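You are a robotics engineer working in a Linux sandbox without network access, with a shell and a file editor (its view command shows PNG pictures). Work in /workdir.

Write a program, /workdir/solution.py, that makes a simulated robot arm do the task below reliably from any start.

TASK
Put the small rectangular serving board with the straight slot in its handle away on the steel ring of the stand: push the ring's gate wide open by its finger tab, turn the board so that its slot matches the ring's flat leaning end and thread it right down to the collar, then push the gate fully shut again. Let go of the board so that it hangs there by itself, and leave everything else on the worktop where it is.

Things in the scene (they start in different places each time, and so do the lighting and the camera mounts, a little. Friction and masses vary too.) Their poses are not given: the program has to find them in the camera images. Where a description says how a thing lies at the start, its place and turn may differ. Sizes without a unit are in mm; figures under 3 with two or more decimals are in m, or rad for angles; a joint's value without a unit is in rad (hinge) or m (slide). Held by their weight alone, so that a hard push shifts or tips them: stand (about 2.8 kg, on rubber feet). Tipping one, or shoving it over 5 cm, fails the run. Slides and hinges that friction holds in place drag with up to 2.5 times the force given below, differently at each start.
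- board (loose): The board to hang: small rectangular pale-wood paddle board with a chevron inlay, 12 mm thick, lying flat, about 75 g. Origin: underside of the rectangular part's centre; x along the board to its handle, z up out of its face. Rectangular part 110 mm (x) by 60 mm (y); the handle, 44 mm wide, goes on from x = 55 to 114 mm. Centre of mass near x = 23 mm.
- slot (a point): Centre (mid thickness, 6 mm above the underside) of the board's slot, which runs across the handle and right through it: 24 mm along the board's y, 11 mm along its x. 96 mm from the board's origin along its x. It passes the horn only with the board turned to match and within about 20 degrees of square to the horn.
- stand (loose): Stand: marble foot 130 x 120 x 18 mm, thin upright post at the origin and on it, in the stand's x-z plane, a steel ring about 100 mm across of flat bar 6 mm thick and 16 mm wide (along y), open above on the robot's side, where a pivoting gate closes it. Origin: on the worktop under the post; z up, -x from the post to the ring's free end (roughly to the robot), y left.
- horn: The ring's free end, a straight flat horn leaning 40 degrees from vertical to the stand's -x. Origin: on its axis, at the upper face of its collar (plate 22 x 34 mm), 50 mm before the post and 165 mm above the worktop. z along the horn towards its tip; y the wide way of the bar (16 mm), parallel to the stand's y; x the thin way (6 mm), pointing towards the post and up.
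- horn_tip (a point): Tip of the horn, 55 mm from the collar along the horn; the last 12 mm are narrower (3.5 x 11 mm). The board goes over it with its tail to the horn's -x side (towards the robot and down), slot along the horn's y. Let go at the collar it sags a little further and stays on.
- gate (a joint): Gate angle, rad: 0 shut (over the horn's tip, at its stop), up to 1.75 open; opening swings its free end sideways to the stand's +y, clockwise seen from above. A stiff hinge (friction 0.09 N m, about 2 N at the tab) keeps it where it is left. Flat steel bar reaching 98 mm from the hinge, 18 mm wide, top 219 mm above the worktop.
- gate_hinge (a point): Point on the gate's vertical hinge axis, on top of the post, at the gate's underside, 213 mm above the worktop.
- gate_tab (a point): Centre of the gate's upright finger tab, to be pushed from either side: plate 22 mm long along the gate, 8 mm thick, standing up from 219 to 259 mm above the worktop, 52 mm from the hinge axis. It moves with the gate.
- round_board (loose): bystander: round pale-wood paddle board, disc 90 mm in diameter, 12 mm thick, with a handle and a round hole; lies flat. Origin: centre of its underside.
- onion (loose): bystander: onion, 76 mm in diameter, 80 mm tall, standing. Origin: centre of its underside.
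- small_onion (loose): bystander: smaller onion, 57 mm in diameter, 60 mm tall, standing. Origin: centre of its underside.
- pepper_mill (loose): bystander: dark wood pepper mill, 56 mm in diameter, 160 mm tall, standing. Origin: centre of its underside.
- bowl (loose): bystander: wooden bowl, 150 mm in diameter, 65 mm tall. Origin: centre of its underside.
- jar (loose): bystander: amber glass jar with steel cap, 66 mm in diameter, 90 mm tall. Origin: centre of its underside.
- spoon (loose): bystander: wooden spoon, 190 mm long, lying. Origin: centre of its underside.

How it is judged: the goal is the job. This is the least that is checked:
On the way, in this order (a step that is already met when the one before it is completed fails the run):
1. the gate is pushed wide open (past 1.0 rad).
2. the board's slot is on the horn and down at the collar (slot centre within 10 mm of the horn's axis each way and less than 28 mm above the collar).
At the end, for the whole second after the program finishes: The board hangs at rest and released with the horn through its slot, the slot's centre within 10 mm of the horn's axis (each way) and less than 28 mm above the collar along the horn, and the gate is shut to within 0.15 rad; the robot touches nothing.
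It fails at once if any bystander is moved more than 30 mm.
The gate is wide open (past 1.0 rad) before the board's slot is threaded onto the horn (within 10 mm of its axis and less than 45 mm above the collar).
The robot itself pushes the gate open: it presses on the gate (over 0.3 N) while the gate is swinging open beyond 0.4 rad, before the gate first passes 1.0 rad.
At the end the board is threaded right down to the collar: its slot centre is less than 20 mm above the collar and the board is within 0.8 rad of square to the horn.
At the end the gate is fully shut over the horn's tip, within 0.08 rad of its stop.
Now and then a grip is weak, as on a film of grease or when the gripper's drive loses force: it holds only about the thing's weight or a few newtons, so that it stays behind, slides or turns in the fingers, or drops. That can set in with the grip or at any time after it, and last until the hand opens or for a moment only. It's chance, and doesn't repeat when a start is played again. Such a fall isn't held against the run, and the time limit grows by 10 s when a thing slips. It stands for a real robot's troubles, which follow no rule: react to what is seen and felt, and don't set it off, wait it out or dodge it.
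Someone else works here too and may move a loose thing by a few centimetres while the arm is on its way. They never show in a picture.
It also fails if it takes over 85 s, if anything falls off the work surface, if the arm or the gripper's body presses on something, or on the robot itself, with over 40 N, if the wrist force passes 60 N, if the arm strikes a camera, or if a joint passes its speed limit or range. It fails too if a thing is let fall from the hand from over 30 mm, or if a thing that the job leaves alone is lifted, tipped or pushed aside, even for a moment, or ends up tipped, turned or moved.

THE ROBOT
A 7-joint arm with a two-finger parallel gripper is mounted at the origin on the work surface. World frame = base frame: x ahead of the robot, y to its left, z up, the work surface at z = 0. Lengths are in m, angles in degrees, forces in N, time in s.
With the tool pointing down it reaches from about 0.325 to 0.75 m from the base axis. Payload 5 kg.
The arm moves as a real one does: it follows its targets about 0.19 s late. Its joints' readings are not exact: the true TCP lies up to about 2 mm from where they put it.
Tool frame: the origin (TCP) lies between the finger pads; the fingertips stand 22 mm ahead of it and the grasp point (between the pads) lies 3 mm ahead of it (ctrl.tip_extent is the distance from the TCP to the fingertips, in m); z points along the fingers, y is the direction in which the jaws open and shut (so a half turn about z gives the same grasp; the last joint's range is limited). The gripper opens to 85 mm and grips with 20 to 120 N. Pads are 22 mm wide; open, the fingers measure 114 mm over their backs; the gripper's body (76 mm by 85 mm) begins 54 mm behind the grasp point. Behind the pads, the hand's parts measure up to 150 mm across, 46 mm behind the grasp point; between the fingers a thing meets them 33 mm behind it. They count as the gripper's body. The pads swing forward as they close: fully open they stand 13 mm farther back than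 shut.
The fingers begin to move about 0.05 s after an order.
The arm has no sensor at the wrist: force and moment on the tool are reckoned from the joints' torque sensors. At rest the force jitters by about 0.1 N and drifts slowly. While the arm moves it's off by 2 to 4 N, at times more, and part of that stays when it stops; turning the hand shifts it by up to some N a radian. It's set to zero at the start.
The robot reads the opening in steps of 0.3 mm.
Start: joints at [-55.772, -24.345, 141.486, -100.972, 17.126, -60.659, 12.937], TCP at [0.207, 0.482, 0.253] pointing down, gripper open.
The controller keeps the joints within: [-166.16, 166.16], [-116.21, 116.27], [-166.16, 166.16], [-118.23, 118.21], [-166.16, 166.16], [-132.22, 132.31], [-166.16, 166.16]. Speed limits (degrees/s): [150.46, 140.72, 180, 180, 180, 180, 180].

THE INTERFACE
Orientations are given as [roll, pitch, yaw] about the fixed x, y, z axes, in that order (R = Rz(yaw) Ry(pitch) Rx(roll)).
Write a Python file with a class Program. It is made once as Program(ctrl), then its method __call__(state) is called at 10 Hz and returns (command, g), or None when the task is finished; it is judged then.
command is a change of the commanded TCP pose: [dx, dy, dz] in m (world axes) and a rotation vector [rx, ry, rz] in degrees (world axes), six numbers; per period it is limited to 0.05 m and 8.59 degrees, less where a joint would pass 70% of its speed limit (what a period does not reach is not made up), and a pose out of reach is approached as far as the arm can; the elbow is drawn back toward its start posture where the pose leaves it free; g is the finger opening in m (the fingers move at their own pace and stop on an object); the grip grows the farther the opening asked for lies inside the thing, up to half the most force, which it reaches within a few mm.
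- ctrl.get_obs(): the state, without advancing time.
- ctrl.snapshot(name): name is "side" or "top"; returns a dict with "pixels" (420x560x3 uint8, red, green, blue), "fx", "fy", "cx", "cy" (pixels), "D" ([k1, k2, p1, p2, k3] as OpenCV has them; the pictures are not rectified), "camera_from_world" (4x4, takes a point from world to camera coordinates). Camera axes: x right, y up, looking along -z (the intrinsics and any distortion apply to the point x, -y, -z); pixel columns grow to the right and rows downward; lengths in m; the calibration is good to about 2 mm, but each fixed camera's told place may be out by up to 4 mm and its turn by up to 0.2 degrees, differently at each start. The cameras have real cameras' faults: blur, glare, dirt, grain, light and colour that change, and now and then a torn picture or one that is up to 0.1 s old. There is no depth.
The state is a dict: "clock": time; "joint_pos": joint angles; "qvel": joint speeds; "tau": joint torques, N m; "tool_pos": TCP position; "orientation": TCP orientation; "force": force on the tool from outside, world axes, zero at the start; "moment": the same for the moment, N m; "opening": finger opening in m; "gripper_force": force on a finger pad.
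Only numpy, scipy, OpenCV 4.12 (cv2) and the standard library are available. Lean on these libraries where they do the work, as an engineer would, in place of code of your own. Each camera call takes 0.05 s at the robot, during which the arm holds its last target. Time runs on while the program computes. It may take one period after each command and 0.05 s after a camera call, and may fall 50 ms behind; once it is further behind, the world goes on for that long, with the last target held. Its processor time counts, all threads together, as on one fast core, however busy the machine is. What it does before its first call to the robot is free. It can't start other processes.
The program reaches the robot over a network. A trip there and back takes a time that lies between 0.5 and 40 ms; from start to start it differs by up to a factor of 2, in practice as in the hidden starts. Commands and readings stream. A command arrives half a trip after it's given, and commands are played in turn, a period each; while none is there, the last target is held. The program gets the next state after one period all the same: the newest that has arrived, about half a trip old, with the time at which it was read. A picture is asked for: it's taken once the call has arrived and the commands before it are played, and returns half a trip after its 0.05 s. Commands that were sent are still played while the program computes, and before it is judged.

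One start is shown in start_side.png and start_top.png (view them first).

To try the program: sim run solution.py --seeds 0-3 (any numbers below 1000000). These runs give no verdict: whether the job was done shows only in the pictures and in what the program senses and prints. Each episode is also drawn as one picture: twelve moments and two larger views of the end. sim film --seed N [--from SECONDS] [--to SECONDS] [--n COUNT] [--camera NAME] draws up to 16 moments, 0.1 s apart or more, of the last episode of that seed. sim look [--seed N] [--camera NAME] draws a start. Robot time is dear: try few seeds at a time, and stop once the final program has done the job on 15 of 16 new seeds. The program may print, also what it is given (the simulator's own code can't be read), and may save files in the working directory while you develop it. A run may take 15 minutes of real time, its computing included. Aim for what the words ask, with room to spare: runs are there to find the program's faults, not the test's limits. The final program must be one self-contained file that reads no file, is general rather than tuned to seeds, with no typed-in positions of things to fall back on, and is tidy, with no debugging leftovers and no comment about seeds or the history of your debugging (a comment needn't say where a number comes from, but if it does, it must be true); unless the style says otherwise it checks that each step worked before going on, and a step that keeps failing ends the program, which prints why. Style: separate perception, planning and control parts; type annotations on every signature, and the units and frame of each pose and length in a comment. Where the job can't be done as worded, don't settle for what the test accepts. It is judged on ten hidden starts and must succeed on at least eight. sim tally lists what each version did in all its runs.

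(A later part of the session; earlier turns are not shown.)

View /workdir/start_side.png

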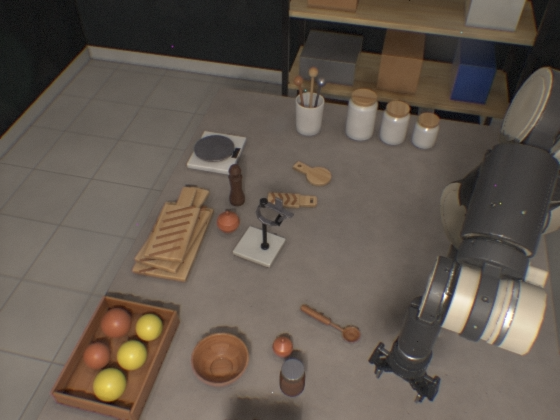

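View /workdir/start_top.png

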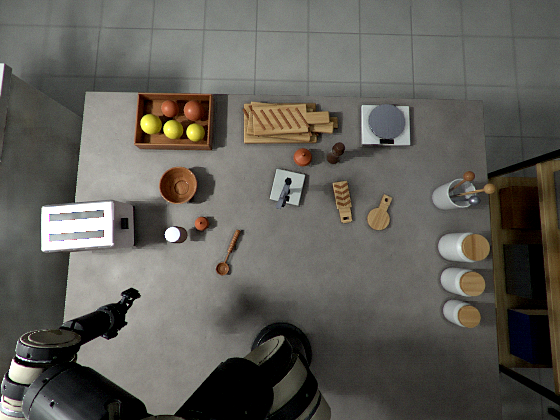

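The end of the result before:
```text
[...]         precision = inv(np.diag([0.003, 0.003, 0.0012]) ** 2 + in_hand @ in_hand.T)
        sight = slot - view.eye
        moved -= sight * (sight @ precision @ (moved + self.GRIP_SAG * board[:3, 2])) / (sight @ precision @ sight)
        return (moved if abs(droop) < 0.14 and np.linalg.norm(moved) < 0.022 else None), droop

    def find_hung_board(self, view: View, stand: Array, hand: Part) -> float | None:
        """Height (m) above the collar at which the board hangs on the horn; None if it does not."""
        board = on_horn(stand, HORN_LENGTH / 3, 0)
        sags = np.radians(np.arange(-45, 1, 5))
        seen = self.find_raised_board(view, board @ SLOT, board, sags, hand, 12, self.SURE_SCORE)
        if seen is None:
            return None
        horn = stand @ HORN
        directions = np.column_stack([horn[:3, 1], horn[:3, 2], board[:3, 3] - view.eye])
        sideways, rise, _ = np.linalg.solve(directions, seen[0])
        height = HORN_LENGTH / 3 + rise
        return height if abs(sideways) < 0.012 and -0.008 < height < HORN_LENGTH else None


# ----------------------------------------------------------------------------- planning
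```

```bash
cd /workdir && sed -e '/^    B=D/,$d' dev/held.py > dev/hung.py && cat >> dev/hung.py <<'E'
    l=D['looks'][-2];c.d=dict(l[2],pixels=l[1]);v=e.look();v.from_world=l[3];v.eye=inv(l[3])[:3,3]
    st=e.find_stand(v,1.48,D['thread'][-1][1],[(e.hand,l[4])]);rec.clear()
    if st is not None:h=e.find_hung_board(v,st,(e.hand,l[4]));print(os.path.basename(f),l[0],h and round(h*1e3,1),np.array(rec)[:,0].max().round(2))
E
OMP_NUM_THREADS=1 python3 dev/hung.py; sim run solution.py --seeds 200-203 | grep -v drawn; python3 dev/ends.py 200 201 202 203; sim tally | tail -1
```

View /workdir/dev/z.png

```text
50885.pkl  68.6 -2.1 0.84
75601.pkl  40.5 6.0 0.84
10283.pkl  37.0 3.2 0.9
76448.pkl  41.3 3.1 0.9
62303.pkl  38.8 5.0 0.92
61557.pkl  36.8 4.4 0.85
9414.pkl  39.5 3.9 0.93
26892.pkl  47.0 None 0.4
45182.pkl  61.1 -0.3 0.95
36535.pkl  45.3 5.2 0.94
46033.pkl  44.6 5.4 0.9
35279.pkl  53.8 4.8 0.89
seed 200: ran (67.4 s, 3.77 s of it while the program computed)
  peaks (forces smoothed over 0.04 s; joint_speed as a share of its limit): {'wrist_N': 17.14, 'joint_speed': 0.49}
  printed:
    The board slipped out of the fingers.
    The board has moved in the fingers.
    The board has moved in the fingers.
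    The board has moved in the fingers.
    Stopped: the board would not stay in the fingers until it was on the horn.
seed 201: ran (65.57 s, 2.86 s of it while the program computed)
  peaks (forces smoothed over 0.04 s; joint_speed as a share of its limit): {'wrist_N': 16.57, 'joint_speed': 0.64}
  printed:
    The board slipped out of the fingers.
    The board slipped out of the fingers.
    Done: the board hangs at the collar and the gate is shut.
seed 202: ran (52.78 s, 2.55 s of it while the program computed)
  peaks (forces smoothed over 0.04 s; joint_speed as a share of its limit): {'wrist_N': 12.52, 'joint_speed': 0.56}
  printed:
    Done: the board hangs at the collar and the gate is shut.
seed 203: ran (53.13 s, 2.98 s of it while the program computed)
  peaks (forces smoothed over 0.04 s; joint_speed as a share of its limit): {'wrist_N': 20.98, 'joint_speed': 0.49}; upsets: ['board was moved 23 mm at 11.3 s']
  printed:
    Done: the board hangs at the collar and the gate is shut.
4 run
version 20, solution.py as it stands: 4 runs, on seeds 200-203; peak wrist force 21 N, highest fall 18 mm, largest shift of a thing to be left alone 0 mm
```

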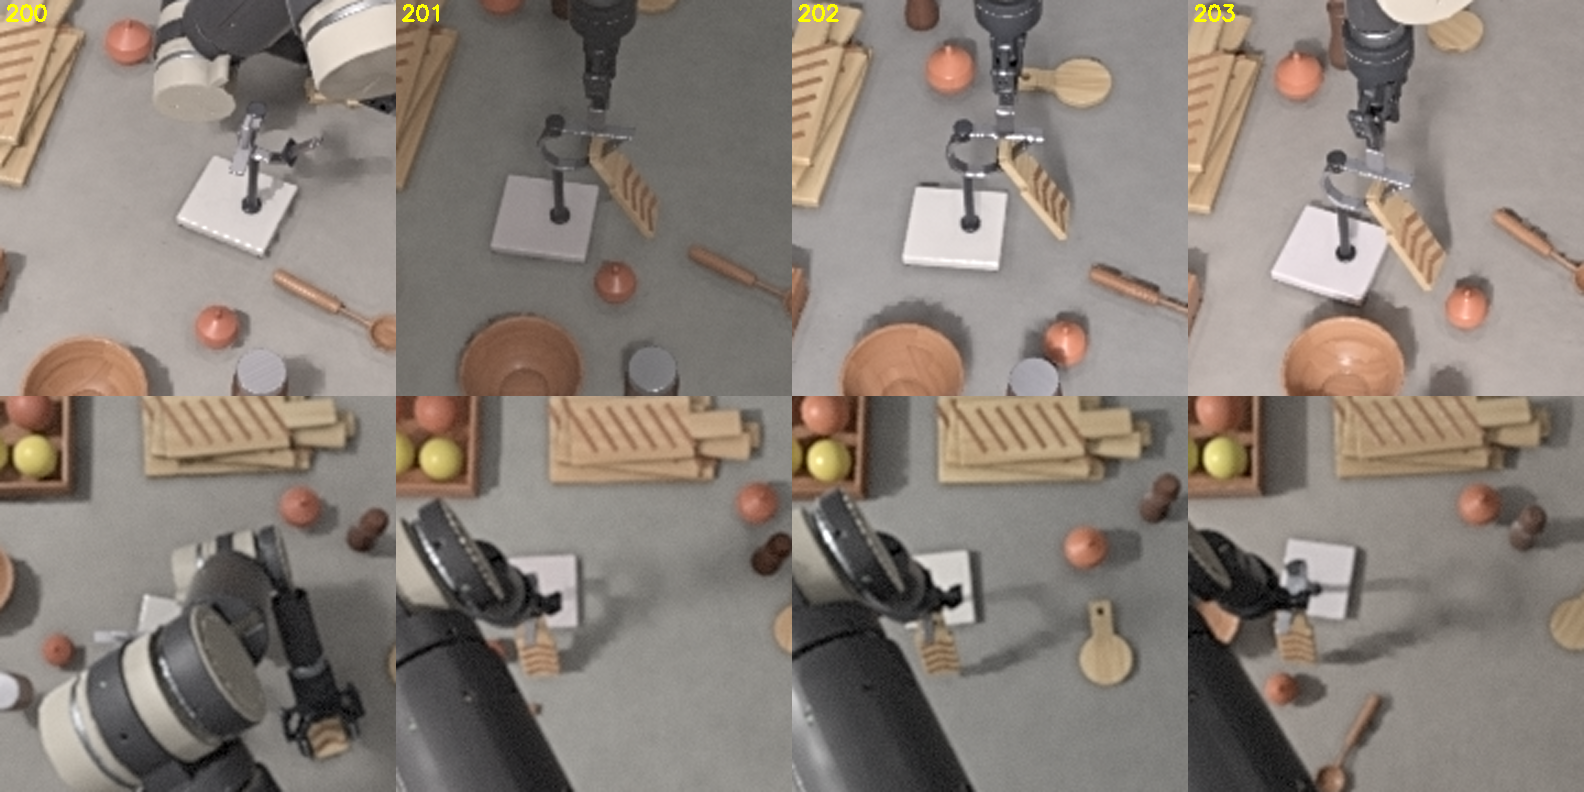

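```bash
cd /workdir && cat > dev/stop.py <<'E'
def _lay(self,g,d):
    raise TaskError('dev stop');yield
Job.lay_board_down=_lay
E
dev/go 200 dev/stop.py | cut -c1-150; OMP_NUM_THREADS=1 python3 - <<'E'
import re,os,pickle
k=re.search(r'log (\d+)',open('dev/last.txt').read())[1];L=pickle.load(open(f'dev/runs/{k}.pkl','rb'));os.system(f'python3 dev/big.py {k} {len(L["fits"])-1}')
L['thread']=[(0,None,__import__('solution').HANGING_GRIPS[-1].tool())];pickle.dump(L,open(f'dev/runs/{k}.pkl','wb'))
E
OMP_NUM_THREADS=1 python3 dev/held.py | tail -1
```

View /workdir/dev/z.png

```text
seed 200: ran (27.52 s, 2.17 s of it while the program computed)
  peaks (forces smoothed over 0.04 s; joint_speed as a share of its limit): {'wrist_N': 17.13, 'joint_speed': 0.47}
      3.8       find_stand [513.9 130.  -10.6]
      5.0   8.0 swing_gate 1.6085088229738176 [-103  -43  124  -90   37  -68  114]
     12.2       find_board [633.9 -27.1  67.1] 0.68
      8.8  12.2 hover_over_board  [-145  -48  161  -79   17  -55  -55]
     12.2       staging [ 502.3 -152.3   33. ] Grip(along=0.023, lean=np.float64(0.0), flipped=False)
     12.2  15.2 grasp True [-145  -58  161  -81   23  -45  -59]
     16.9  17.2 ease_grip  [-150  -50  156 -103   34  -34  -48]
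     19.2       find_board [ 498.7 -149.1   33. ] 0.78
     18.3  19.2 hover_over_board  [-145  -40  149 -104   29  -44  -45]
     19.2  22.6 grasp True [-147  -84  153  -61   12  -93  -23]
     25.6       find_stand [513.8 130.6 -10.2]
     25.6       find_raised_board [13.2  7.2 -5.2] -15.4
     25.6       measure_grip None
    The board has moved in the fingers.
    Stopped: dev stop.
    log 77877
1 run
77877.pkl 25.6 55 -15.4 None score [ 0.76 -0.13  0.67  0.77  0.82  0.8   0.76  0.73  0.71  0.69] vis [0.   0.01 0.03 0.11 0.19 0.25 0.32 0.37 0.4  0.41] rest 0.67 0.28
```

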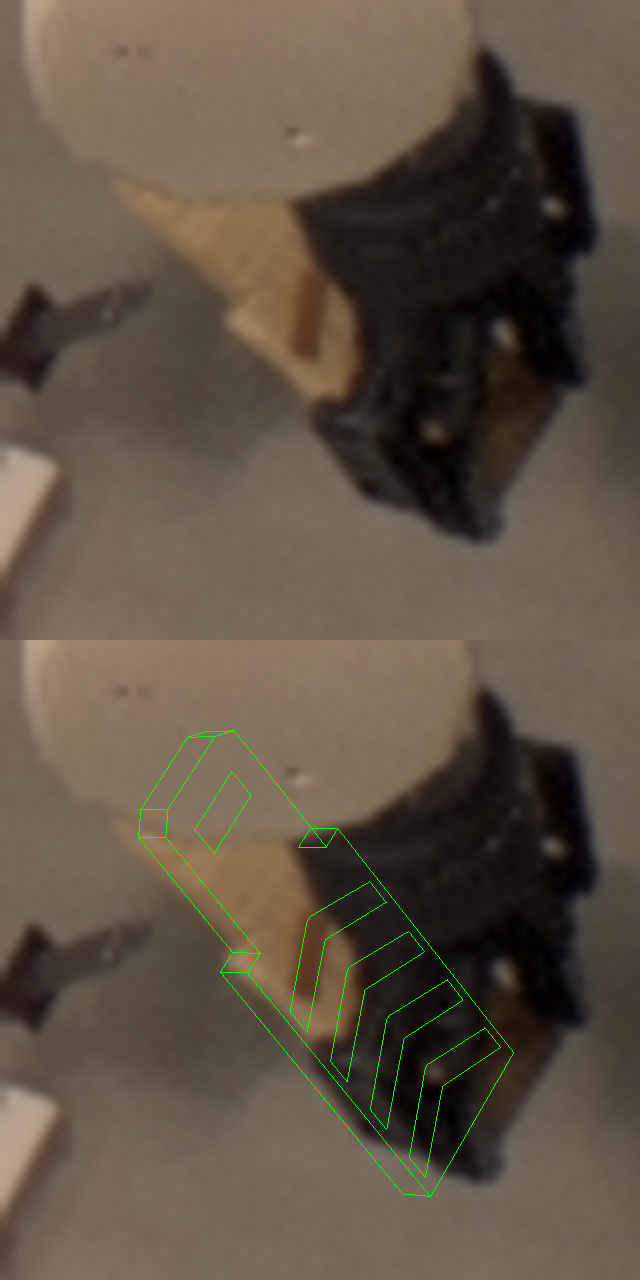

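```bash
cd /workdir && PYTHONPATH=dev python3 - <<'E'
from ed import *
between('    def showing(self)','def choose_grip','''    def showing(self) -> Array:
        """TCP pose above the horn in which the side camera measures the board.

        It has no roll, which would bring the wrist between the camera and the handle.
        """
        tilt = np.linalg.norm(self.attitude(ENTRY_HEIGHT) * [1, 0.45])
        boards = np.array([pose(z=SHOW_LIFT) @ on_horn(self.stand, ENTRY_HEIGHT, tilt, 0, (shift, 0))
                           for shift in np.arange(0, 0.1, 0.01)])
        return boards[np.argmin(self.overfold(pose(z=0.03) @ boards))] @ self.grip.tool()


''')
rep("    ATTITUDES = np.radians(","    SKEW_WEIGHTS = (1, 0.45)  # of tilt and roll; the slot has more play for roll\n    ATTITUDES = np.radians(")
rep("self.ATTITUDES * [1, 0.45], axis=1)  # the slot has more play for roll","self.ATTITUDES * self.SKEW_WEIGHTS, axis=1)")
rep("self.attitude(ENTRY_HEIGHT) * [1, 0.45]","self.attitude(ENTRY_HEIGHT) * self.SKEW_WEIGHTS")
rep('''                print("The board has moved in the fingers.")''','''                print("The board has moved in the fingers." if moved is None else "The grip has gone weak.")''')
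save()
E
cat > dev/vis.py <<'E'
import sys,pickle;sys.path.insert(0,'/workdir')
from solution import *
np.set_printoptions(precision=2,suppress=True,linewidth=220)
l=pickle.load(open('/workdir/dev/runs/77877.pkl','rb'))['looks'][1];eye=inv(l[3])[:3,3];print(eye)
def ang(T,g):
    s=(T@inv(g.tool())@SLOT)[:3,3];w=forward(settled_joints(T[None]))[2][0]
    u=(eye-s)/np.linalg.norm(eye-s);return [round(1e3*np.linalg.norm(np.cross(p-s,u))) for p in(w[4],w[6])]
for r,b,a in((.5,0,-16),(.5,0,16),(.5,.4,-16),(.5,.4,16),(.53,.248,-10.6),(.508,0,-14),(.56,.4,-16),(.55,.22,-5),(.62,.4,-16),(.66,.3,-14)):
    S=pose(r*np.cos(b),r*np.sin(b),yaw=np.radians(a));g=choose_grip(S);p=HangPlan(S,g);T=p.showing()
    path=np.array(trajectory([T,p.hand(APPROACH_HEIGHT),p.hand(.063)],[.07,.04]))
    print(r,b,a,round(np.degrees(g.lean)),np.degrees(p.attitudes[2]),(inv(S)@T)[:3,3]*1e3,'sight-wrist mm',ang(T,g),'rolled',ang(pose(z=.06)@p.hand(.06,(.03,0)),g),np.degrees(settled_joints(path)[:,3]).min().round(1))
E
python3 dev/vis.py; sim film --seed 201 --from 12 --to 38 --n 16
```

```text
[0.35 1.03 1.3 ]
0.5 0 -16 55 [ 13. -15.] [-217.21    0.    233.57] sight-wrist mm [164, 201] rolled [126, 169] -116.1
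0.5 0 16 55 [15. 15.] [-210.81    0.    243.95] sight-wrist mm [138, 188] rolled [182, 225] -117.3
0.5 0.4 -16 55 [  4. -12.] [-202.57    0.    223.19] sight-wrist mm [143, 170] rolled [105, 135] -117.3
0.5 0.4 16 55 [ 16. -15.] [-219.06    0.    239.54] sight-wrist mm [120, 167] rolled [75, 122] -118.2
0.53 0.248 -10.6 55 [  4. -12.] [-210.23    0.    216.76] sight-wrist mm [141, 178] rolled [105, 144] -116.0
0.508 0 -14 55 [ 12. -15.] [-216.55    0.    231.66] sight-wrist mm [161, 199] rolled [122, 165] -115.9
0.56 0.4 -16 50 [1. 0.] [-193.23   -0.    214.66] sight-wrist mm [148, 166] rolled [148, 169] -115.9
0.55 0.22 -5 55 [ 5. -6.] [-209.14   -0.    214.64] sight-wrist mm [139, 178] rolled [123, 164] -115.6
0.62 0.4 -16 30 [ 2. -3.] [-164.09    0.    241.93] sight-wrist mm [188, 183] rolled [173, 170] -115.4
0.66 0.3 -14 30 [1. 0.] [-163.24    0.    240.18] sight-wrist mm [181, 189] rolled [177, 190] -115.6
picture: /workdir/pics/part_6_201.png
```

View /workdir/pics/part_6_201.png

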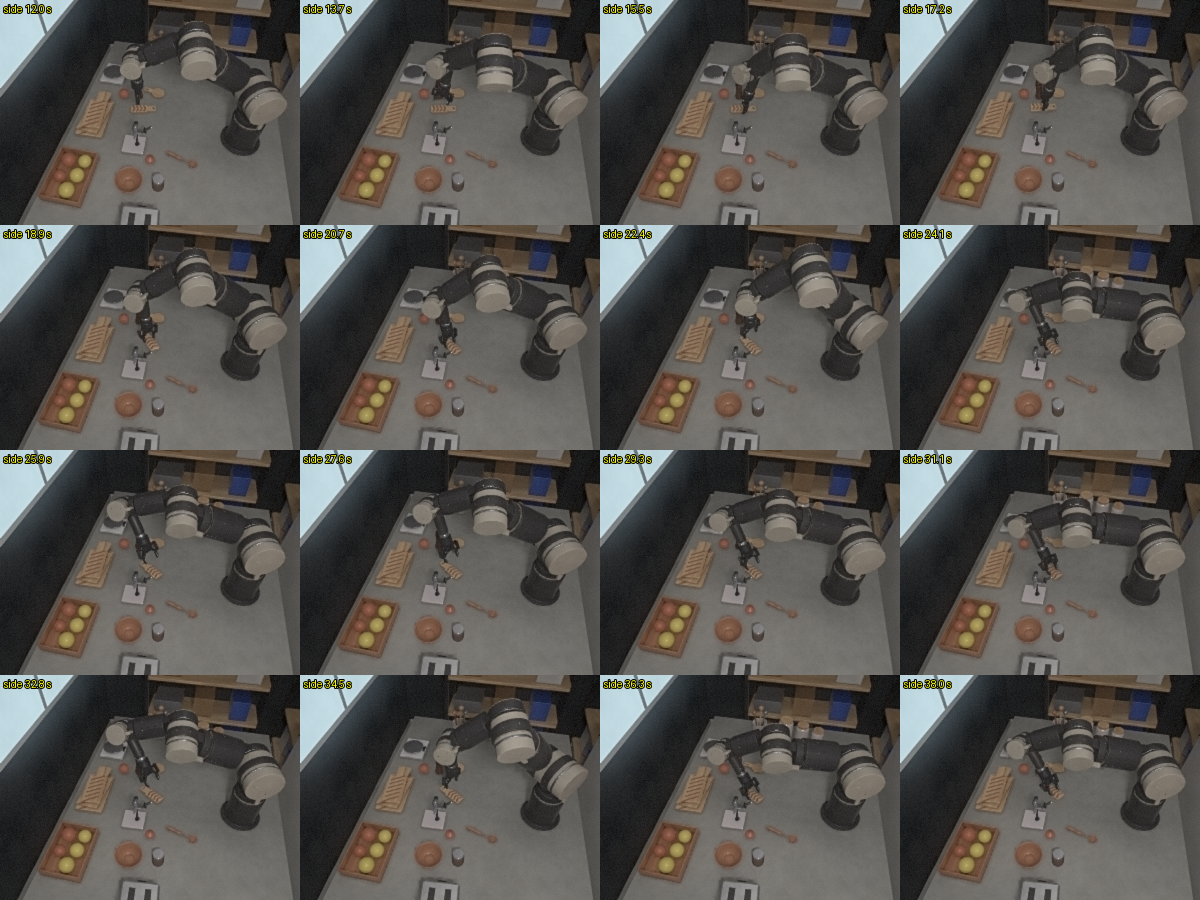

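```bash
cd /workdir && dev/go 200 | cut -c1-150 | tail -22; OMP_NUM_THREADS=1 python3 dev/held.py | tail -1;  python3 - <<'E'
import os,pickle
L=pickle.load(open('dev/runs/77877.pkl','rb'));k=[i for i,f in enumerate(L['fits']) if len(f[3])==17][-2];os.system(f'python3 dev/big.py 77877 {k}')
E
```

View /workdir/dev/z.png

```text
     12.3  15.4 grasp True [-145  -58  161  -81   23  -45  -59]
     17.1  17.4 ease_grip  [-150  -50  156 -103   34  -34  -48]
     19.4       find_board [ 498.8 -148.9   33.1] 0.78
     18.6  19.4 hover_over_board  [-145  -40  149 -104   29  -44  -45]
     19.4  22.8 grasp True [-147  -84  153  -61   12  -93  -23]
     25.8       find_stand [513.7 131.1  -9.8]
     25.8       find_raised_board [ 0.3 -1.   0.9] 0.1
     25.8       measure_grip [ 0.6 -3.1 -1.9]
    plan 55 [[1.0, -3.0], [5.0, -6.0], [4.0, -12.0], [6.0, -12.0]]
     32.0       centre 0 True [5.1 0. ]
     34.5       centre 1 True [5.1 4.8]
     25.8  37.1 THREAD True [5.1 4.8] peak 9.7 [-103  -44  140 -114   49  -55   17]
     40.1       find_stand [513.7 131.4 -10. ]
     40.1       find_raised_board [ 8.7  4.6 -2.9] -23.2
     40.1       find_hung_board 4.4
     37.6  40.1 check_board True [-91 -24 117 -99  23 -72  30]
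     42.7       find_stand [513.7 130.7 -10.3]
     44.0  47.0 swing_gate 1.176685610844288 [-110  -17  153 -106   11  -63   48]
     40.1  49.6 shut_gate  [-103  -12  146 -101    9  -73   51]
    Done: the board hangs at the collar and the gate is shut.
    log 77877
1 run
77877.pkl 25.8 55 0.1 [ 0.63 -3.13 -1.87] score [ 0.75 -0.11  0.39  0.86  0.91  0.93  0.89  0.83  0.74  0.59] vis [0.   0.   0.06 0.19 0.3  0.37 0.41 0.45 0.48 0.5 ] rest 0.5 0.49
```

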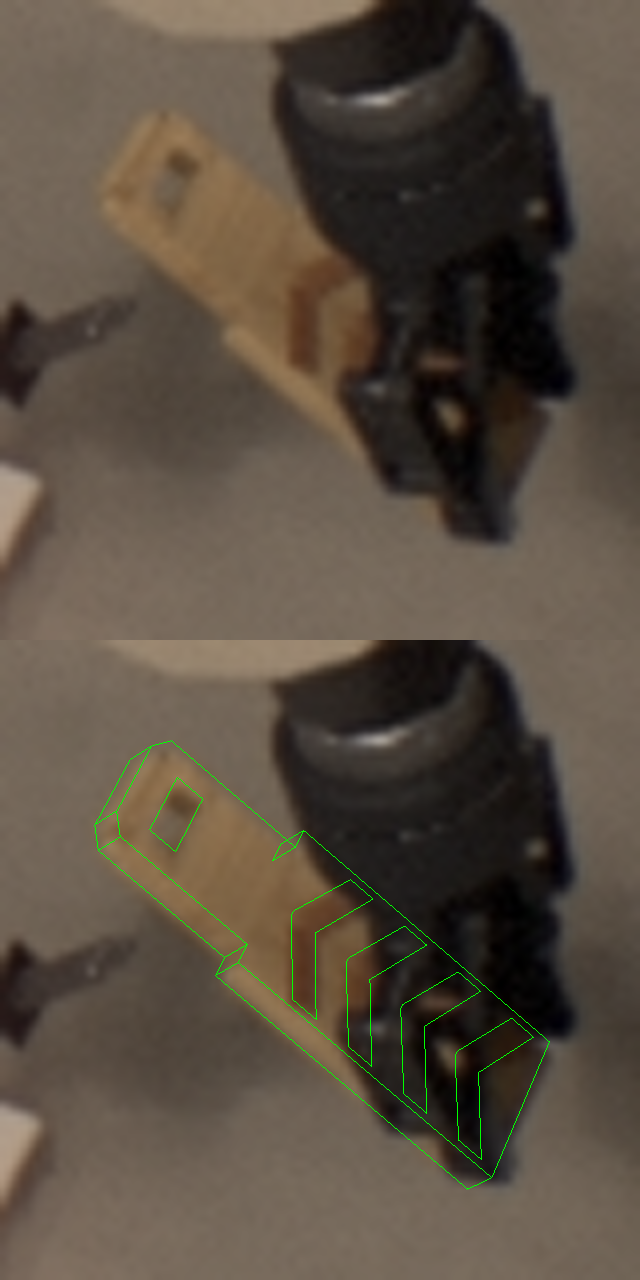

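```bash
cd /workdir && grep -E "centre 1 True" dev/all.txt | sed 's/.*\[//; s/\]//' | python3 -c "
import sys,numpy as np;a=np.loadtxt(sys.stdin);print(len(a),a.mean(0),a.std(0))"; sed -i 's/USUAL_OFFSET = (0.0025, 0.0)/USUAL_OFFSET = (0.0027, 0.0012)/' solution.py; awk 'length>120{print FNR": "length}' solution.py; grep -niE "seed|debug|earlier|previous|no longer|used to" solution.py; sim run solution.py --seeds 300-303 | grep -v drawn; python3 dev/ends.py 300 301 302 303; sim tally | tail -1
```

View /workdir/dev/z.png

```text
13 [2.72307692 1.35384615] [1.13825362 2.19496465]
seed 300: ran (43.67 s, 2.59 s of it while the program computed)
  peaks (forces smoothed over 0.04 s; joint_speed as a share of its limit): {'wrist_N': 18.96, 'joint_speed': 0.5}; upsets: ['board was moved 15 mm at 12.4 s']
  printed:
    Done: the board hangs at the collar and the gate is shut.
seed 301: ran (51.77 s, 2.67 s of it while the program computed)
  peaks (forces smoothed over 0.04 s; joint_speed as a share of its limit): {'wrist_N': 10.54, 'joint_speed': 0.49}; upsets: ['board was moved 23 mm at 11.0 s']
  printed:
    Done: the board hangs at the collar and the gate is shut.
seed 302: ran (51.43 s, 2.92 s of it while the program computed)
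  peaks (forces smoothed over 0.04 s; joint_speed as a share of its limit): {'wrist_N': 20.77, 'joint_speed': 0.42}; upsets: ['board was moved 35 mm at 11.2 s']
  printed:
    Done: the board hangs at the collar and the gate is shut.
seed 303: ran (52.23 s, 3.07 s of it while the program computed)
  peaks (forces smoothed over 0.04 s; joint_speed as a share of its limit): {'wrist_N': 13.06, 'joint_speed': 0.41}
  printed:
    Done: the board hangs at the collar and the gate is shut.
4 run
version 23, solution.py as it stands: 4 runs, on seeds 300-303; peak wrist force 21 N, highest fall 3 mm, largest shift of a thing to be left alone 0 mm
```

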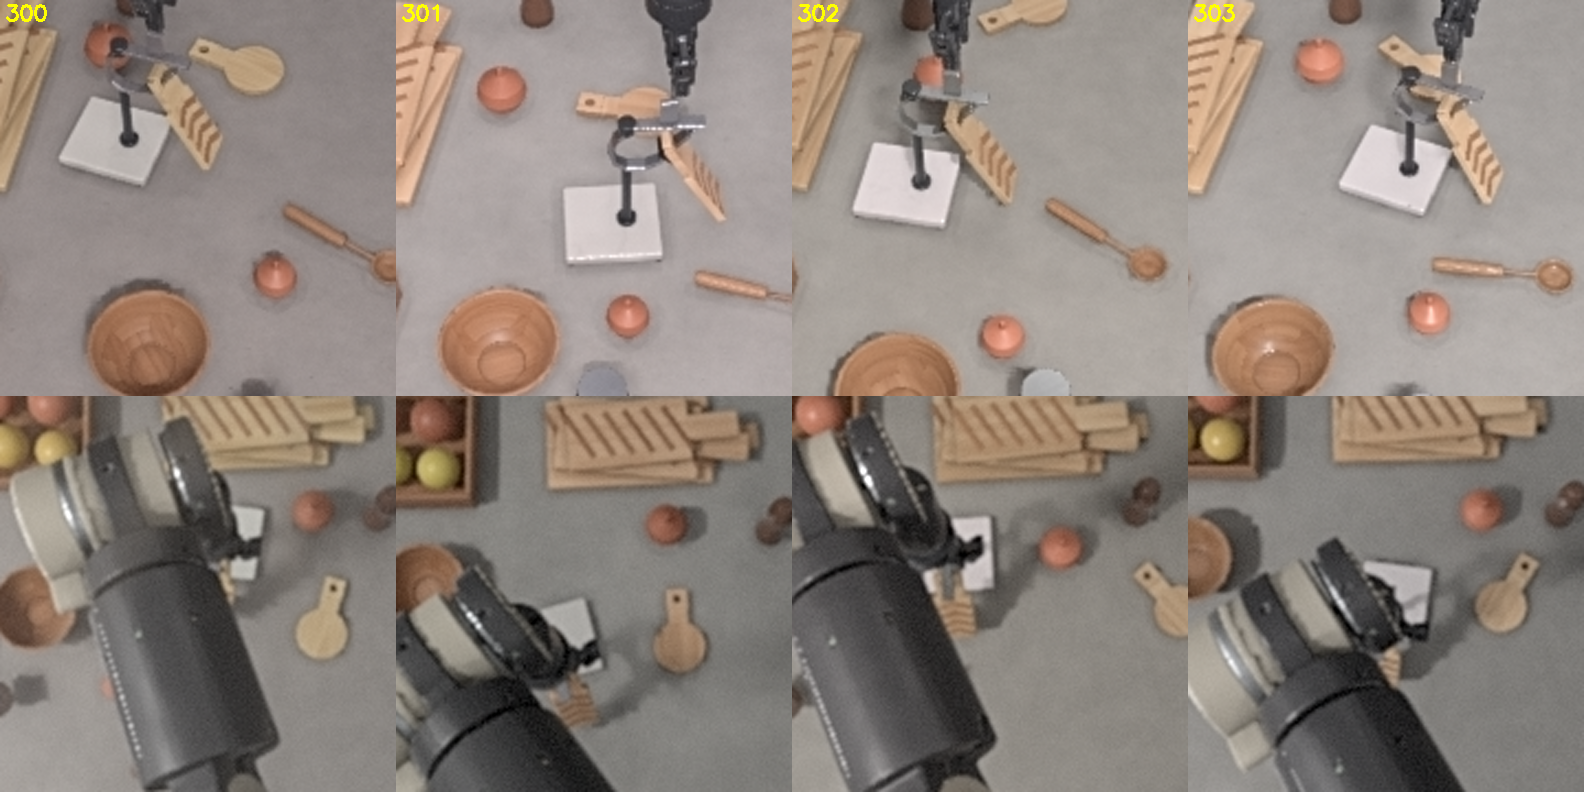

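```bash
cd /workdir && sim run solution.py --seeds 304-307 | grep -v drawn; python3 dev/ends.py 304 305 306 307; sim tally | tail -1
```

View /workdir/dev/z.png

```text
seed 304: ran (36.3 s, 4.11 s of it while the program computed)
  peaks (forces smoothed over 0.04 s; joint_speed as a share of its limit): {'wrist_N': 19.11, 'joint_speed': 0.53}
  printed:
    The board slipped out of the fingers.
    Stopped: there is no free place from which the board can be taken for hanging.
seed 305: stopped at 27.57 s: the force at the wrist passed 60 N (27.57 s, 2.73 s of it while the program computed)
  peaks (forces smoothed over 0.04 s; joint_speed as a share of its limit): {'wrist_N': 61.29, 'joint_speed': 0.69}; upsets: ['board was moved 32 mm at 11.7 s']
seed 306: ran (51.46 s, 2.75 s of it while the program computed)
  peaks (forces smoothed over 0.04 s; joint_speed as a share of its limit): {'wrist_N': 21.49, 'joint_speed': 0.49}; upsets: ['board was moved 31 mm at 11.2 s']
  printed:
    Done: the board hangs at the collar and the gate is shut.
seed 307: ran (49.04 s, 2.75 s of it while the program computed)
  peaks (forces smoothed over 0.04 s; joint_speed as a share of its limit): {'wrist_N': 24.89, 'joint_speed': 0.59}
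  printed:
    Done: the board hangs at the collar and the gate is shut.
4 run
version 23, solution.py as it stands: 8 runs, on seeds 300-307; peak wrist force 61 N, highest fall 82 mm, largest shift of a thing to be left alone 15 mm
```

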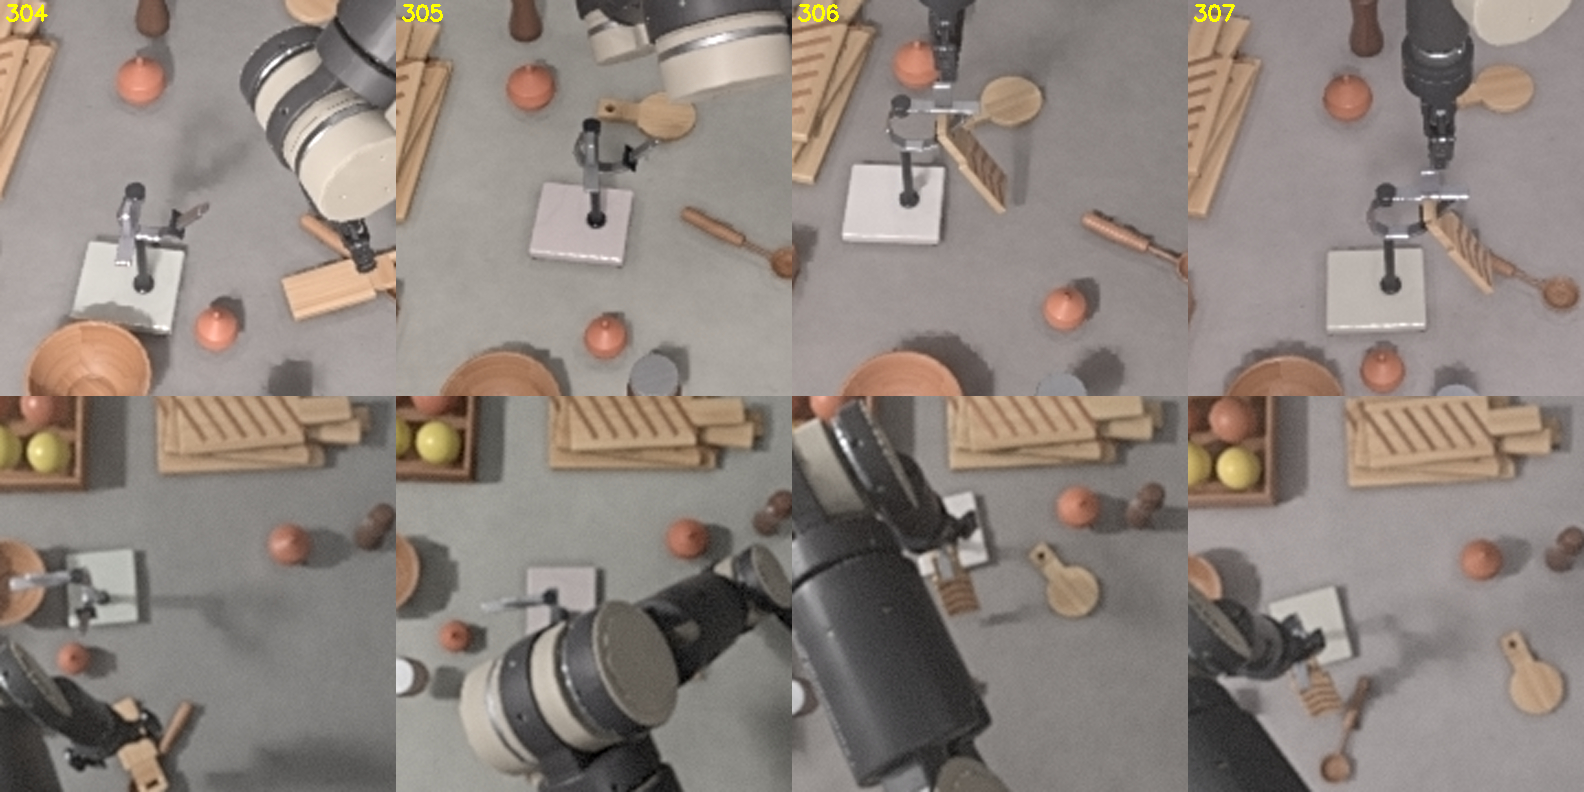

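```bash
cd /workdir && sim film --seed 305 --from 10 --to 27.5 --n 16; sim film --seed 304 --from 20 --to 36 --n 16; ls pics/film_*_305.png
```

```text
picture: /workdir/pics/part_7_305.png
picture: /workdir/pics/part_8_304.png
pics/film_67_305.png
```

View /workdir/pics/film_67_305.png

View /workdir/pics/part_7_305.png

View /workdir/pics/part_8_304.png

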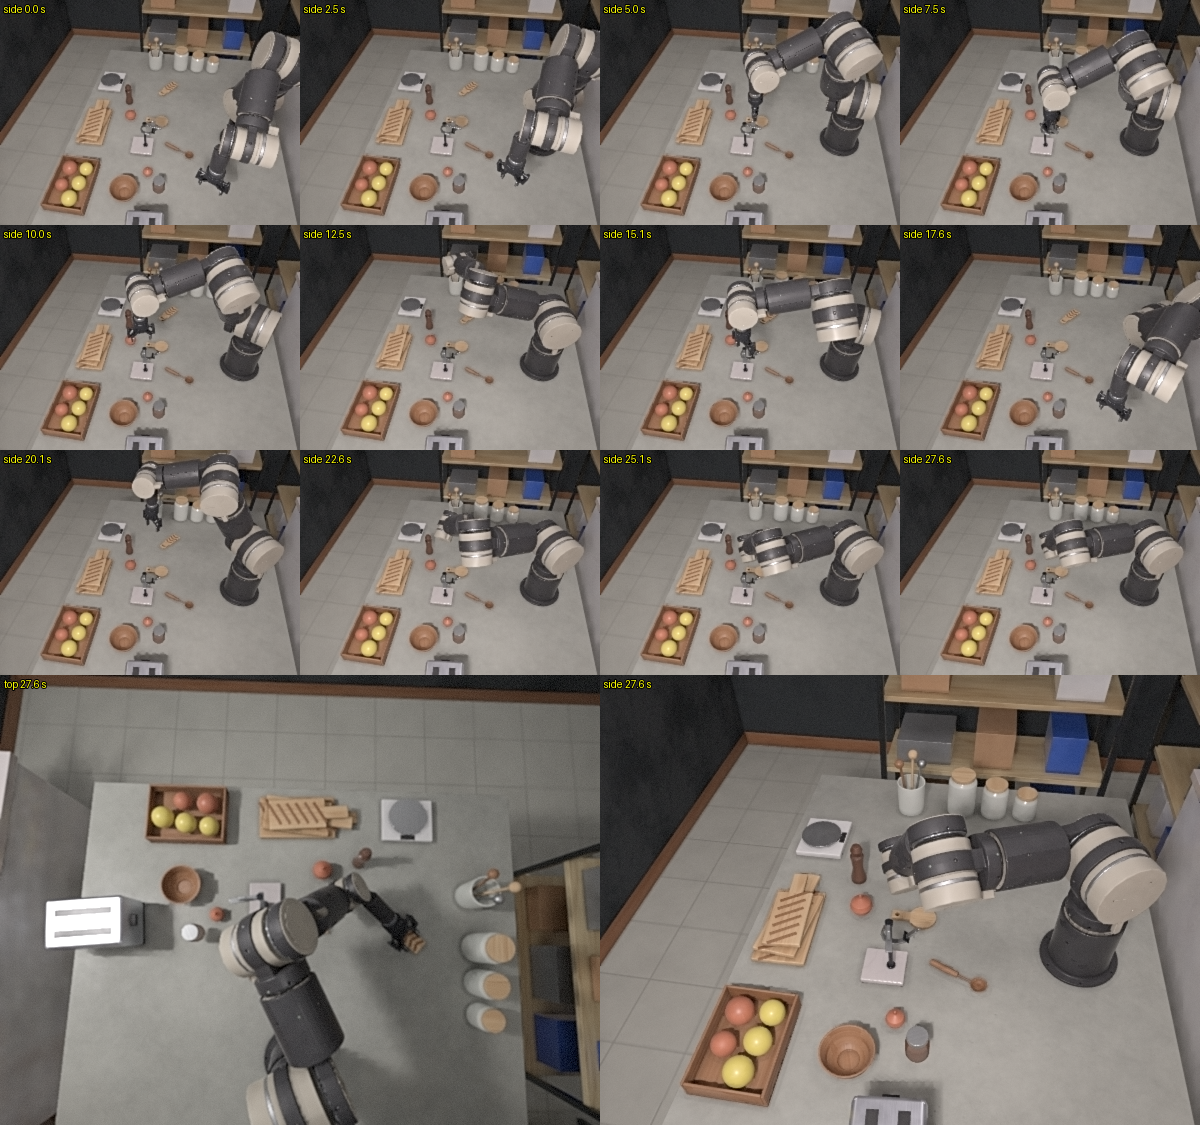

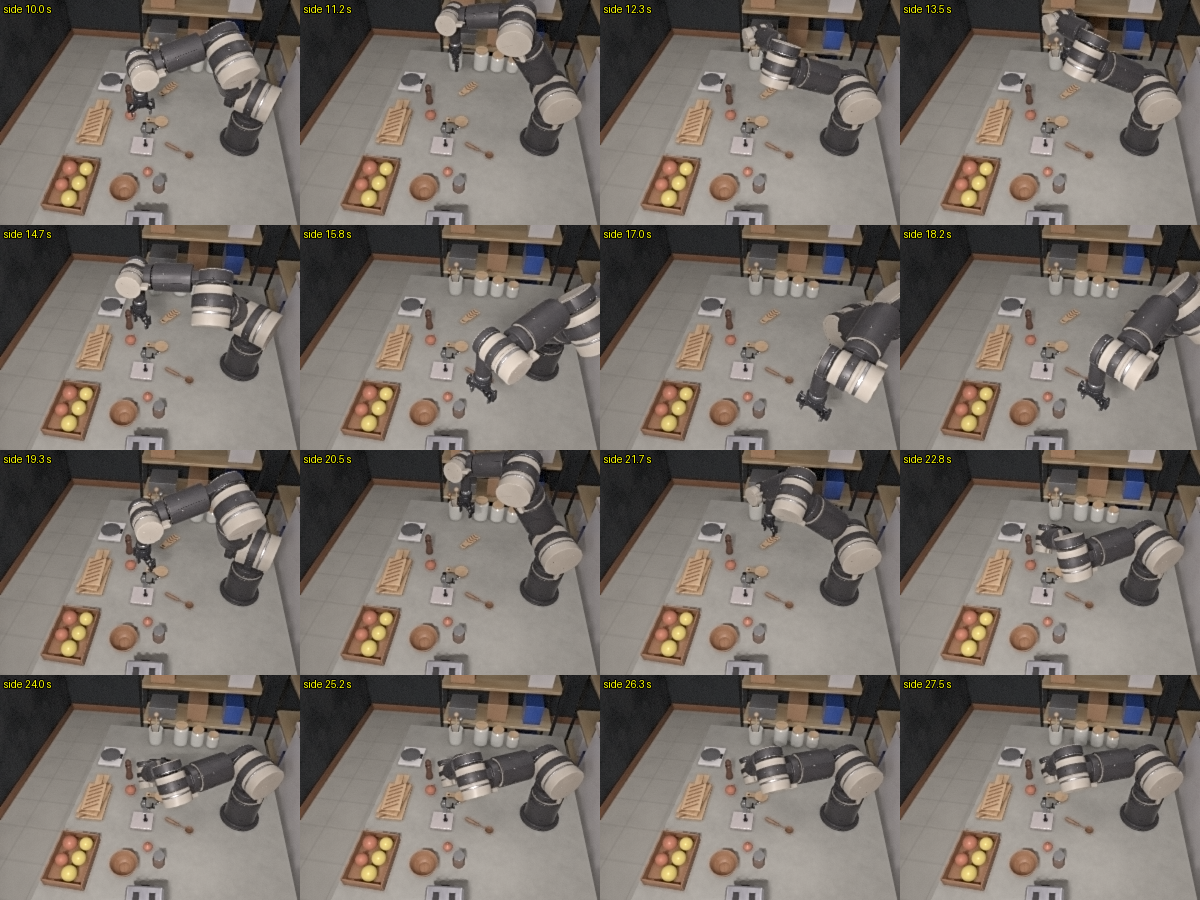

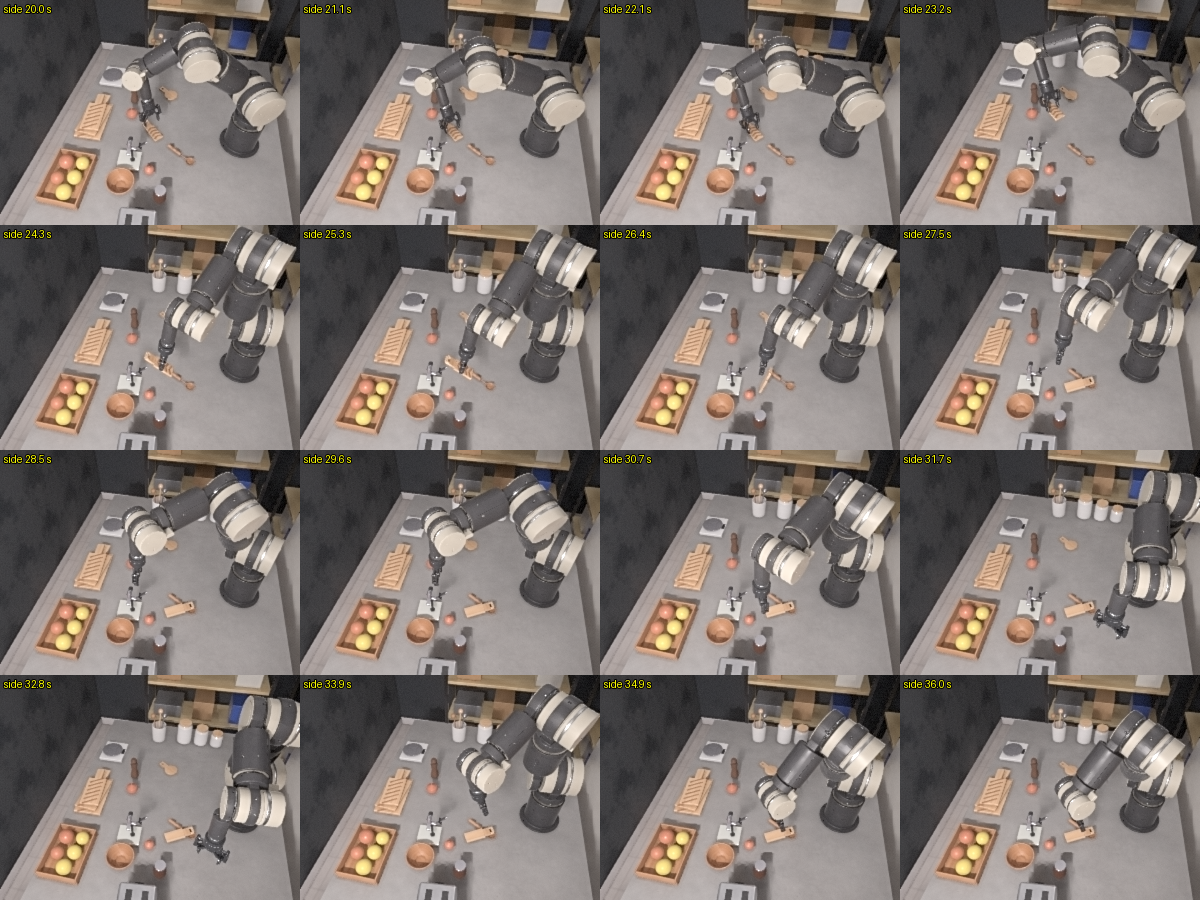

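```bash
cd /workdir && sed -i 's/len(_L\[.log.\])%50==0/len(_L["log"])%50==0 or np.linalg.norm(st["force"])>30/' dev/hook.py && dev/go 305 | cut -c1-150; k=$(ls -t dev/runs | head -1); python3 - $k <<'E'
import sys,pickle;sys.path.insert(0,'/workdir')
from solution import *
np.set_printoptions(precision=0,suppress=True,linewidth=200)
print(sys.argv[1]);L=pickle.load(open('dev/runs/'+sys.argv[1],'rb'))['log']
for tag,st,T,C,j in L[::3]:
    if 9<st['clock']<29:e=pose_error(C,T);print('%.1f'%st['clock'],tag[:8],T[:3,3]*1e3,e[:3]*1e3,np.degrees(e[3:]),st['joint_pos'],st['force'])
E
```

```text
seed 305: stopped at 27.62 s: the force at the wrist passed 60 N (27.62 s, 2.77 s of it while the program computed)
  peaks (forces smoothed over 0.04 s; joint_speed as a share of its limit): {'wrist_N': 60.1, 'joint_speed': 0.69}; upsets: ['board was moved 32 mm at
      4.2       find_stand [563.9 139.6   2.2]
      5.7   8.7 swing_gate 0.8236168208532035 [-109  -45  130  -81   35  -71  105]
     12.6       find_board [ 477.8 -378.4   63.5] 0.42
     16.2       find_stand [561.8 130.6   3.4]
     16.2       find_board [ 459.9 -387.9   55.6] 0.81
     16.2       find_board [ 456.6 -403.4   55.8] 0.85
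     12.6  16.2 survey_again  [-55 -42 115 -83  38 -80  -1]
     21.6       find_board [ 458.3 -394.    55.7] 0.71
      9.5  21.6 hover_over_board  [-166  -52  138  -91   40  -54  -91]
1 run
16121.pkl
9.1 leave_ta [565. 199. 254.] [-9.  1. 34.] [ 0. -0.  4.] [-109.  -42.  132.  -82.   32.  -70.  106.] [-2.  1.  0.]
9.4 leave_ta [556. 202. 289.] [-0. -2. 24.] [-0.  0.  0.] [-108.  -38.  133.  -81.   28.  -73.  106.] [-0.  2.  0.]
9.7 hover_ov [557. 199. 311.] [ 17. -46.   3.] [ 0.  0. 10.] [-108.  -36.  134.  -79.   26.  -76.  106.] [-3.  4.  0.]
10.0 hover_ov [574. 153. 312.] [ 24. -98.   3.] [ 0. -0. 21.] [-115.  -34.  139.  -78.   22.  -76.   93.] [-2.  4.  0.]
10.3 hover_ov [598.  56. 314.] [   8. -103.    2.] [ 0. -0. 23.] [-129.  -32.  147.  -76.   17.  -76.   67.] [-2.  2. -0.]
10.6 hover_ov [605. -46. 315.] [ -10. -104.    2.] [ 0. -0. 23.] [-142.  -32.  153.  -74.   14.  -77.   38.] [-1.  3.  1.]
10.9 hover_ov [ 595. -149.  317.] [ -28. -102.    1.] [-0. -0. 23.] [-155.  -32.  158.  -72.   12.  -78.    7.] [-2.  1.  1.]
11.2 hover_ov [ 566. -250.  318.] [-44. -97.   1.] [-0. -0. 23.] [-165.  -33.  156.  -70.   14.  -79.  -26.] [-1.  1.  1.]
11.5 hover_ov [ 528. -327.  317.] [-42. -74. -32.] [-1. -0. 19.] [-166.  -41.  136.  -69.   28.  -81.  -63.] [1. 0. 1.]
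11.8 hover_ov [ 494. -369.  273.] [-10. -35. -75.] [ 0. -2.  9.] [-166.  -54.  117.  -72.   46.  -81.  -92.] [-1. -0.  2.]
12.1 hover_ov [ 494. -370.  199.] [-10. -34. -70.] [-0. -0.  7.] [-166.  -61.  115.  -78.   56.  -75. -102.] [0. 0. 2.]
12.4 hover_ov [ 489. -370.  127.] [ -4. -34.  -7.] [ 0. -1.  7.] [-166.  -70.  114.  -82.   65.  -72. -108.] [1. 1. 1.]
12.9 survey_a [ 492. -370.  120.] [ -8. -35.  22.] [ 0. -0.  7.] [-166.  -71.  113.  -82.   67.  -71. -110.] [-2.  1.  1.]
13.2 survey_a [ 490. -369.  142.] [ -6. -35.  83.] [ 0. -1.  7.] [-166.  -69.  113.  -81.   64.  -73. -108.] [-1. -0. -2.]
13.5 survey_a [ 493. -369.  224.] [  3. -18.  78.] [ 0. -0.  7.] [-166.  -61.  112.  -77.   56.  -78. -102.] [1. 1. 0.]
13.8 survey_a [ 505. -351.  301.] [46. 71. 19.] [-0.  0.  8.] [-164.  -53.  112.  -71.   48.  -84.  -94.] [-1. -2.  2.]
14.1 survey_a [ 558. -249.  321.] [ 30. 110.  -1.] [0. 0. 9.] [-153.  -51.  113.  -70.   45.  -86.  -83.] [-0. -1.  1.]
14.4 survey_a [ 596. -106.  321.] [ -5. 110.  -1.] [ 0. -0.  8.] [-138.  -50.  114.  -71.   44.  -85.  -70.] [ 1. -0.  0.]
14.7 survey_a [599.  37. 321.] [-39. 104.  -1.] [-0. -0.  8.] [-124.  -48.  115.  -73.   43.  -84.  -57.] [-1. -1.  0.]
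15.0 survey_a [568. 173. 321.] [-70.  89.  -1.] [-0. -0.  8.] [-109.  -47.  115.  -74.   42.  -83.  -45.] [ 0. -1.  1.]
15.3 survey_a [508. 295. 321.] [-95.  68.  -1.] [-0. -0.  8.] [-95. -46. 115. -76.  41. -83. -33.] [0. 1. 2.]
15.6 survey_a [421. 398. 321.] [-114.   42.   -1.] [-0. -0.  8.] [-81. -45. 115. -78.  40. -82. -21.] [ 0. -1.  1.]
15.9 survey_a [316. 474. 321.] [-97.   5.  -1.] [-0. -1.  8.] [-66. -43. 115. -81.  40. -81. -10.] [-1.  0.  0.]
16.2 hover_ov [229. 513. 321.] [-13. -34.  -1.] [ 0. -0.  6.] [-55. -42. 115. -83.  38. -80.  -1.] [0. 0. 1.]
18.0 hover_ov [225. 513. 317.] [ 67. -68.   3.] [ 0. -0.  6.] [-54. -40. 118. -84.  35. -78.   1.] [-1.  0.  0.]
18.3 hover_ov [298. 480. 318.] [ 86. -98.   2.] [ 0. -0.  5.] [-64. -37. 122. -83.  32. -77.  -2.] [-1.  1.  1.]
18.6 hover_ov [390. 416. 318.] [  71. -117.    2.] [ 0. -0.  6.] [-77. -35. 127. -82.  29. -77.  -9.] [-0.  1.  0.]
18.9 hover_ov [468. 333. 318.] [  53. -133.    2.] [ 0. -0.  6.] [-90. -34. 131. -82.  26. -76. -16.] [-0.  1.  0.]
19.2 hover_ov [528. 234. 318.] [  32. -146.    2.] [ 0. -0.  6.] [-103.  -33.  134.  -81.   24.  -76.  -25.] [0. 0. 1.]
19.5 hover_ov [567. 123. 318.] [   8. -153.    2.] [ 0. -0.  6.] [-116.  -32.  137.  -80.   22.  -76.  -34.] [ 0.  3. -1.]
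19.8 hover_ov [582.   5. 318.] [ -17. -156.    2.] [ 0. -0.  6.] [-128.  -32.  139.  -80.   21.  -76.  -43.] [1. 1. 1.]
20.1 hover_ov [ 572. -115.  318.] [ -43. -153.    2.] [ 0. -0.  6.] [-141.  -32.  140.  -80.   20.  -76.  -53.] [ 0.  2. -0.]
20.4 hover_ov [ 537. -233.  318.] [ -55. -126.  -15.] [ 0. -0.  6.] [-154.  -31.  142.  -80.   19.  -76.  -63.] [1. 1. 1.]
20.7 hover_ov [ 492. -322.  302.] [-20. -53. -74.] [-0.  0.  7.] [-164.  -32.  141.  -81.   21.  -73.  -72.] [-1.  1.  2.]
21.0 hover_ov [ 481. -340.  228.] [ -9. -36. -83.] [-0. -0.  7.] [-165.  -39.  140.  -87.   27.  -64.  -80.] [-0. -2.  2.]
21.3 hover_ov [ 479. -340.  146.] [ -7. -35. -26.] [ 0. -1.  7.] [-166.  -48.  139.  -91.   36.  -56.  -88.] [-1. -0.  0.]
21.6 grasp [ 478. -341.  119.] [ -7. -36.  -1.] [-1.  0.  7.] [-166.  -52.  138.  -91.   40.  -54.  -91.] [1. 0. 2.]
22.1 grasp [ 477. -345.  118.] [-16. -46. -14.] [-13.   9.   7.] [-164.  -53.  136.  -92.   40.  -53.  -90.] [-1. -0.  0.]
22.4 grasp [ 470. -356.  102.] [-22. -55. -19.] [-17.  16.   6.] [-154.  -63.  130.  -94.   35.  -50.  -81.] [-0. -0.  2.]
22.7 grasp [ 456. -374.   80.] [-17. -49. -17.] [-8. 12.  4.] [-146.  -81.  127.  -92.   28.  -52.  -68.] [-0.  1.  2.]
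23.0 grasp [ 446. -388.   60.] [ -7. -35. -18.] [3. 5. 4.] [-144.  -92.  128.  -88.   21.  -55.  -58.] [-0. -0.  3.]
23.3 grasp [ 448. -387.   41.] [ -9. -36. -17.] [3. 4. 4.] [-145.  -92.  132.  -87.   18.  -55.  -53.] [-1. -1.  2.]
23.6 grasp [ 446. -388.   24.] [ -7. -34.  -2.] [3. 4. 4.] [-146.  -92.  134.  -86.   16.  -55.  -50.] [-0. -0.  3.]
23.9 grasp [ 447. -388.   20.] [ -8. -35.   1.] [3. 4. 4.] [-146.  -91.  136.  -86.   13.  -54.  -48.] [-2. -0.  3.]
24.2 grasp [ 447. -388.   20.] [ -8. -35.   2.] [3. 4. 4.] [-147.  -90.  138.  -87.   11.  -54.  -46.] [-1.  1.  3.]
24.5 grasp [ 446. -388.   20.] [ -8. -35.   2.] [3. 4. 4.] [-147.  -89.  139.  -87.    9.  -54.  -44.] [1. 0. 4.]
24.8 grasp [ 446. -388.   20.] [-1. -5.  0.] [1. 1. 1.] [-148.  -88.  140.  -87.    7.  -54.  -43.] [0. 1. 4.]
25.1 grasp [ 445. -394.   20.] [ -2. -11.   0.] [1. 1. 1.] [-149.  -87.  141.  -87.    5.  -54.  -43.] [-0.  1.  7.]
25.4 grasp [ 443. -406.   21.] [ -2. -11.  -0.] [1. 1. 1.] [-150.  -86.  142.  -88.    3.  -53.  -44.] [ 1.  3. 13.]
25.7 grasp [ 440. -417.   22.] [-1. -5. -1.] [1. 1. 1.] [-151.  -86.  143.  -88.    1.  -52.  -45.] [-0.  4. 19.]
26.0 grasp [ 438. -423.   23.] [ 0.  0. -1.] [0. 0. 0.] [-152.  -85.  144.  -88.   -1.  -52.  -46.] [ 1.  4. 21.]
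26.3 grasp [ 438. -424.   23.] [ 0.  1. -1.] [ 0. -0.  0.] [-152.  -85.  144.  -89.   -1.  -52.  -45.] [ 0.  5. 24.]
26.6 grasp [ 439. -424.   23.] [ 0.  1. -1.] [0. 0. 0.] [-152.  -85.  144.  -89.   -2.  -52.  -45.] [ 0.  5. 26.]
26.9 grasp [ 439. -424.   23.] [ 0.  1. -1.] [0. 0. 0.] [-153.  -84.  145.  -89.   -2.  -52.  -45.] [-0.  5. 26.]
27.2 grasp [ 438. -424.   23.] [ 0.  1. -1.] [0. 0. 0.] [-153.  -84.  145.  -89.   -3.  -52.  -44.] [-1.  4. 31.]
27.5 grasp [ 439. -424.   23.] [-0.  1. -1.] [0. 0. 0.] [-153.  -84.  145.  -89.   -3.  -52.  -44.] [12.  3. 51.]
```

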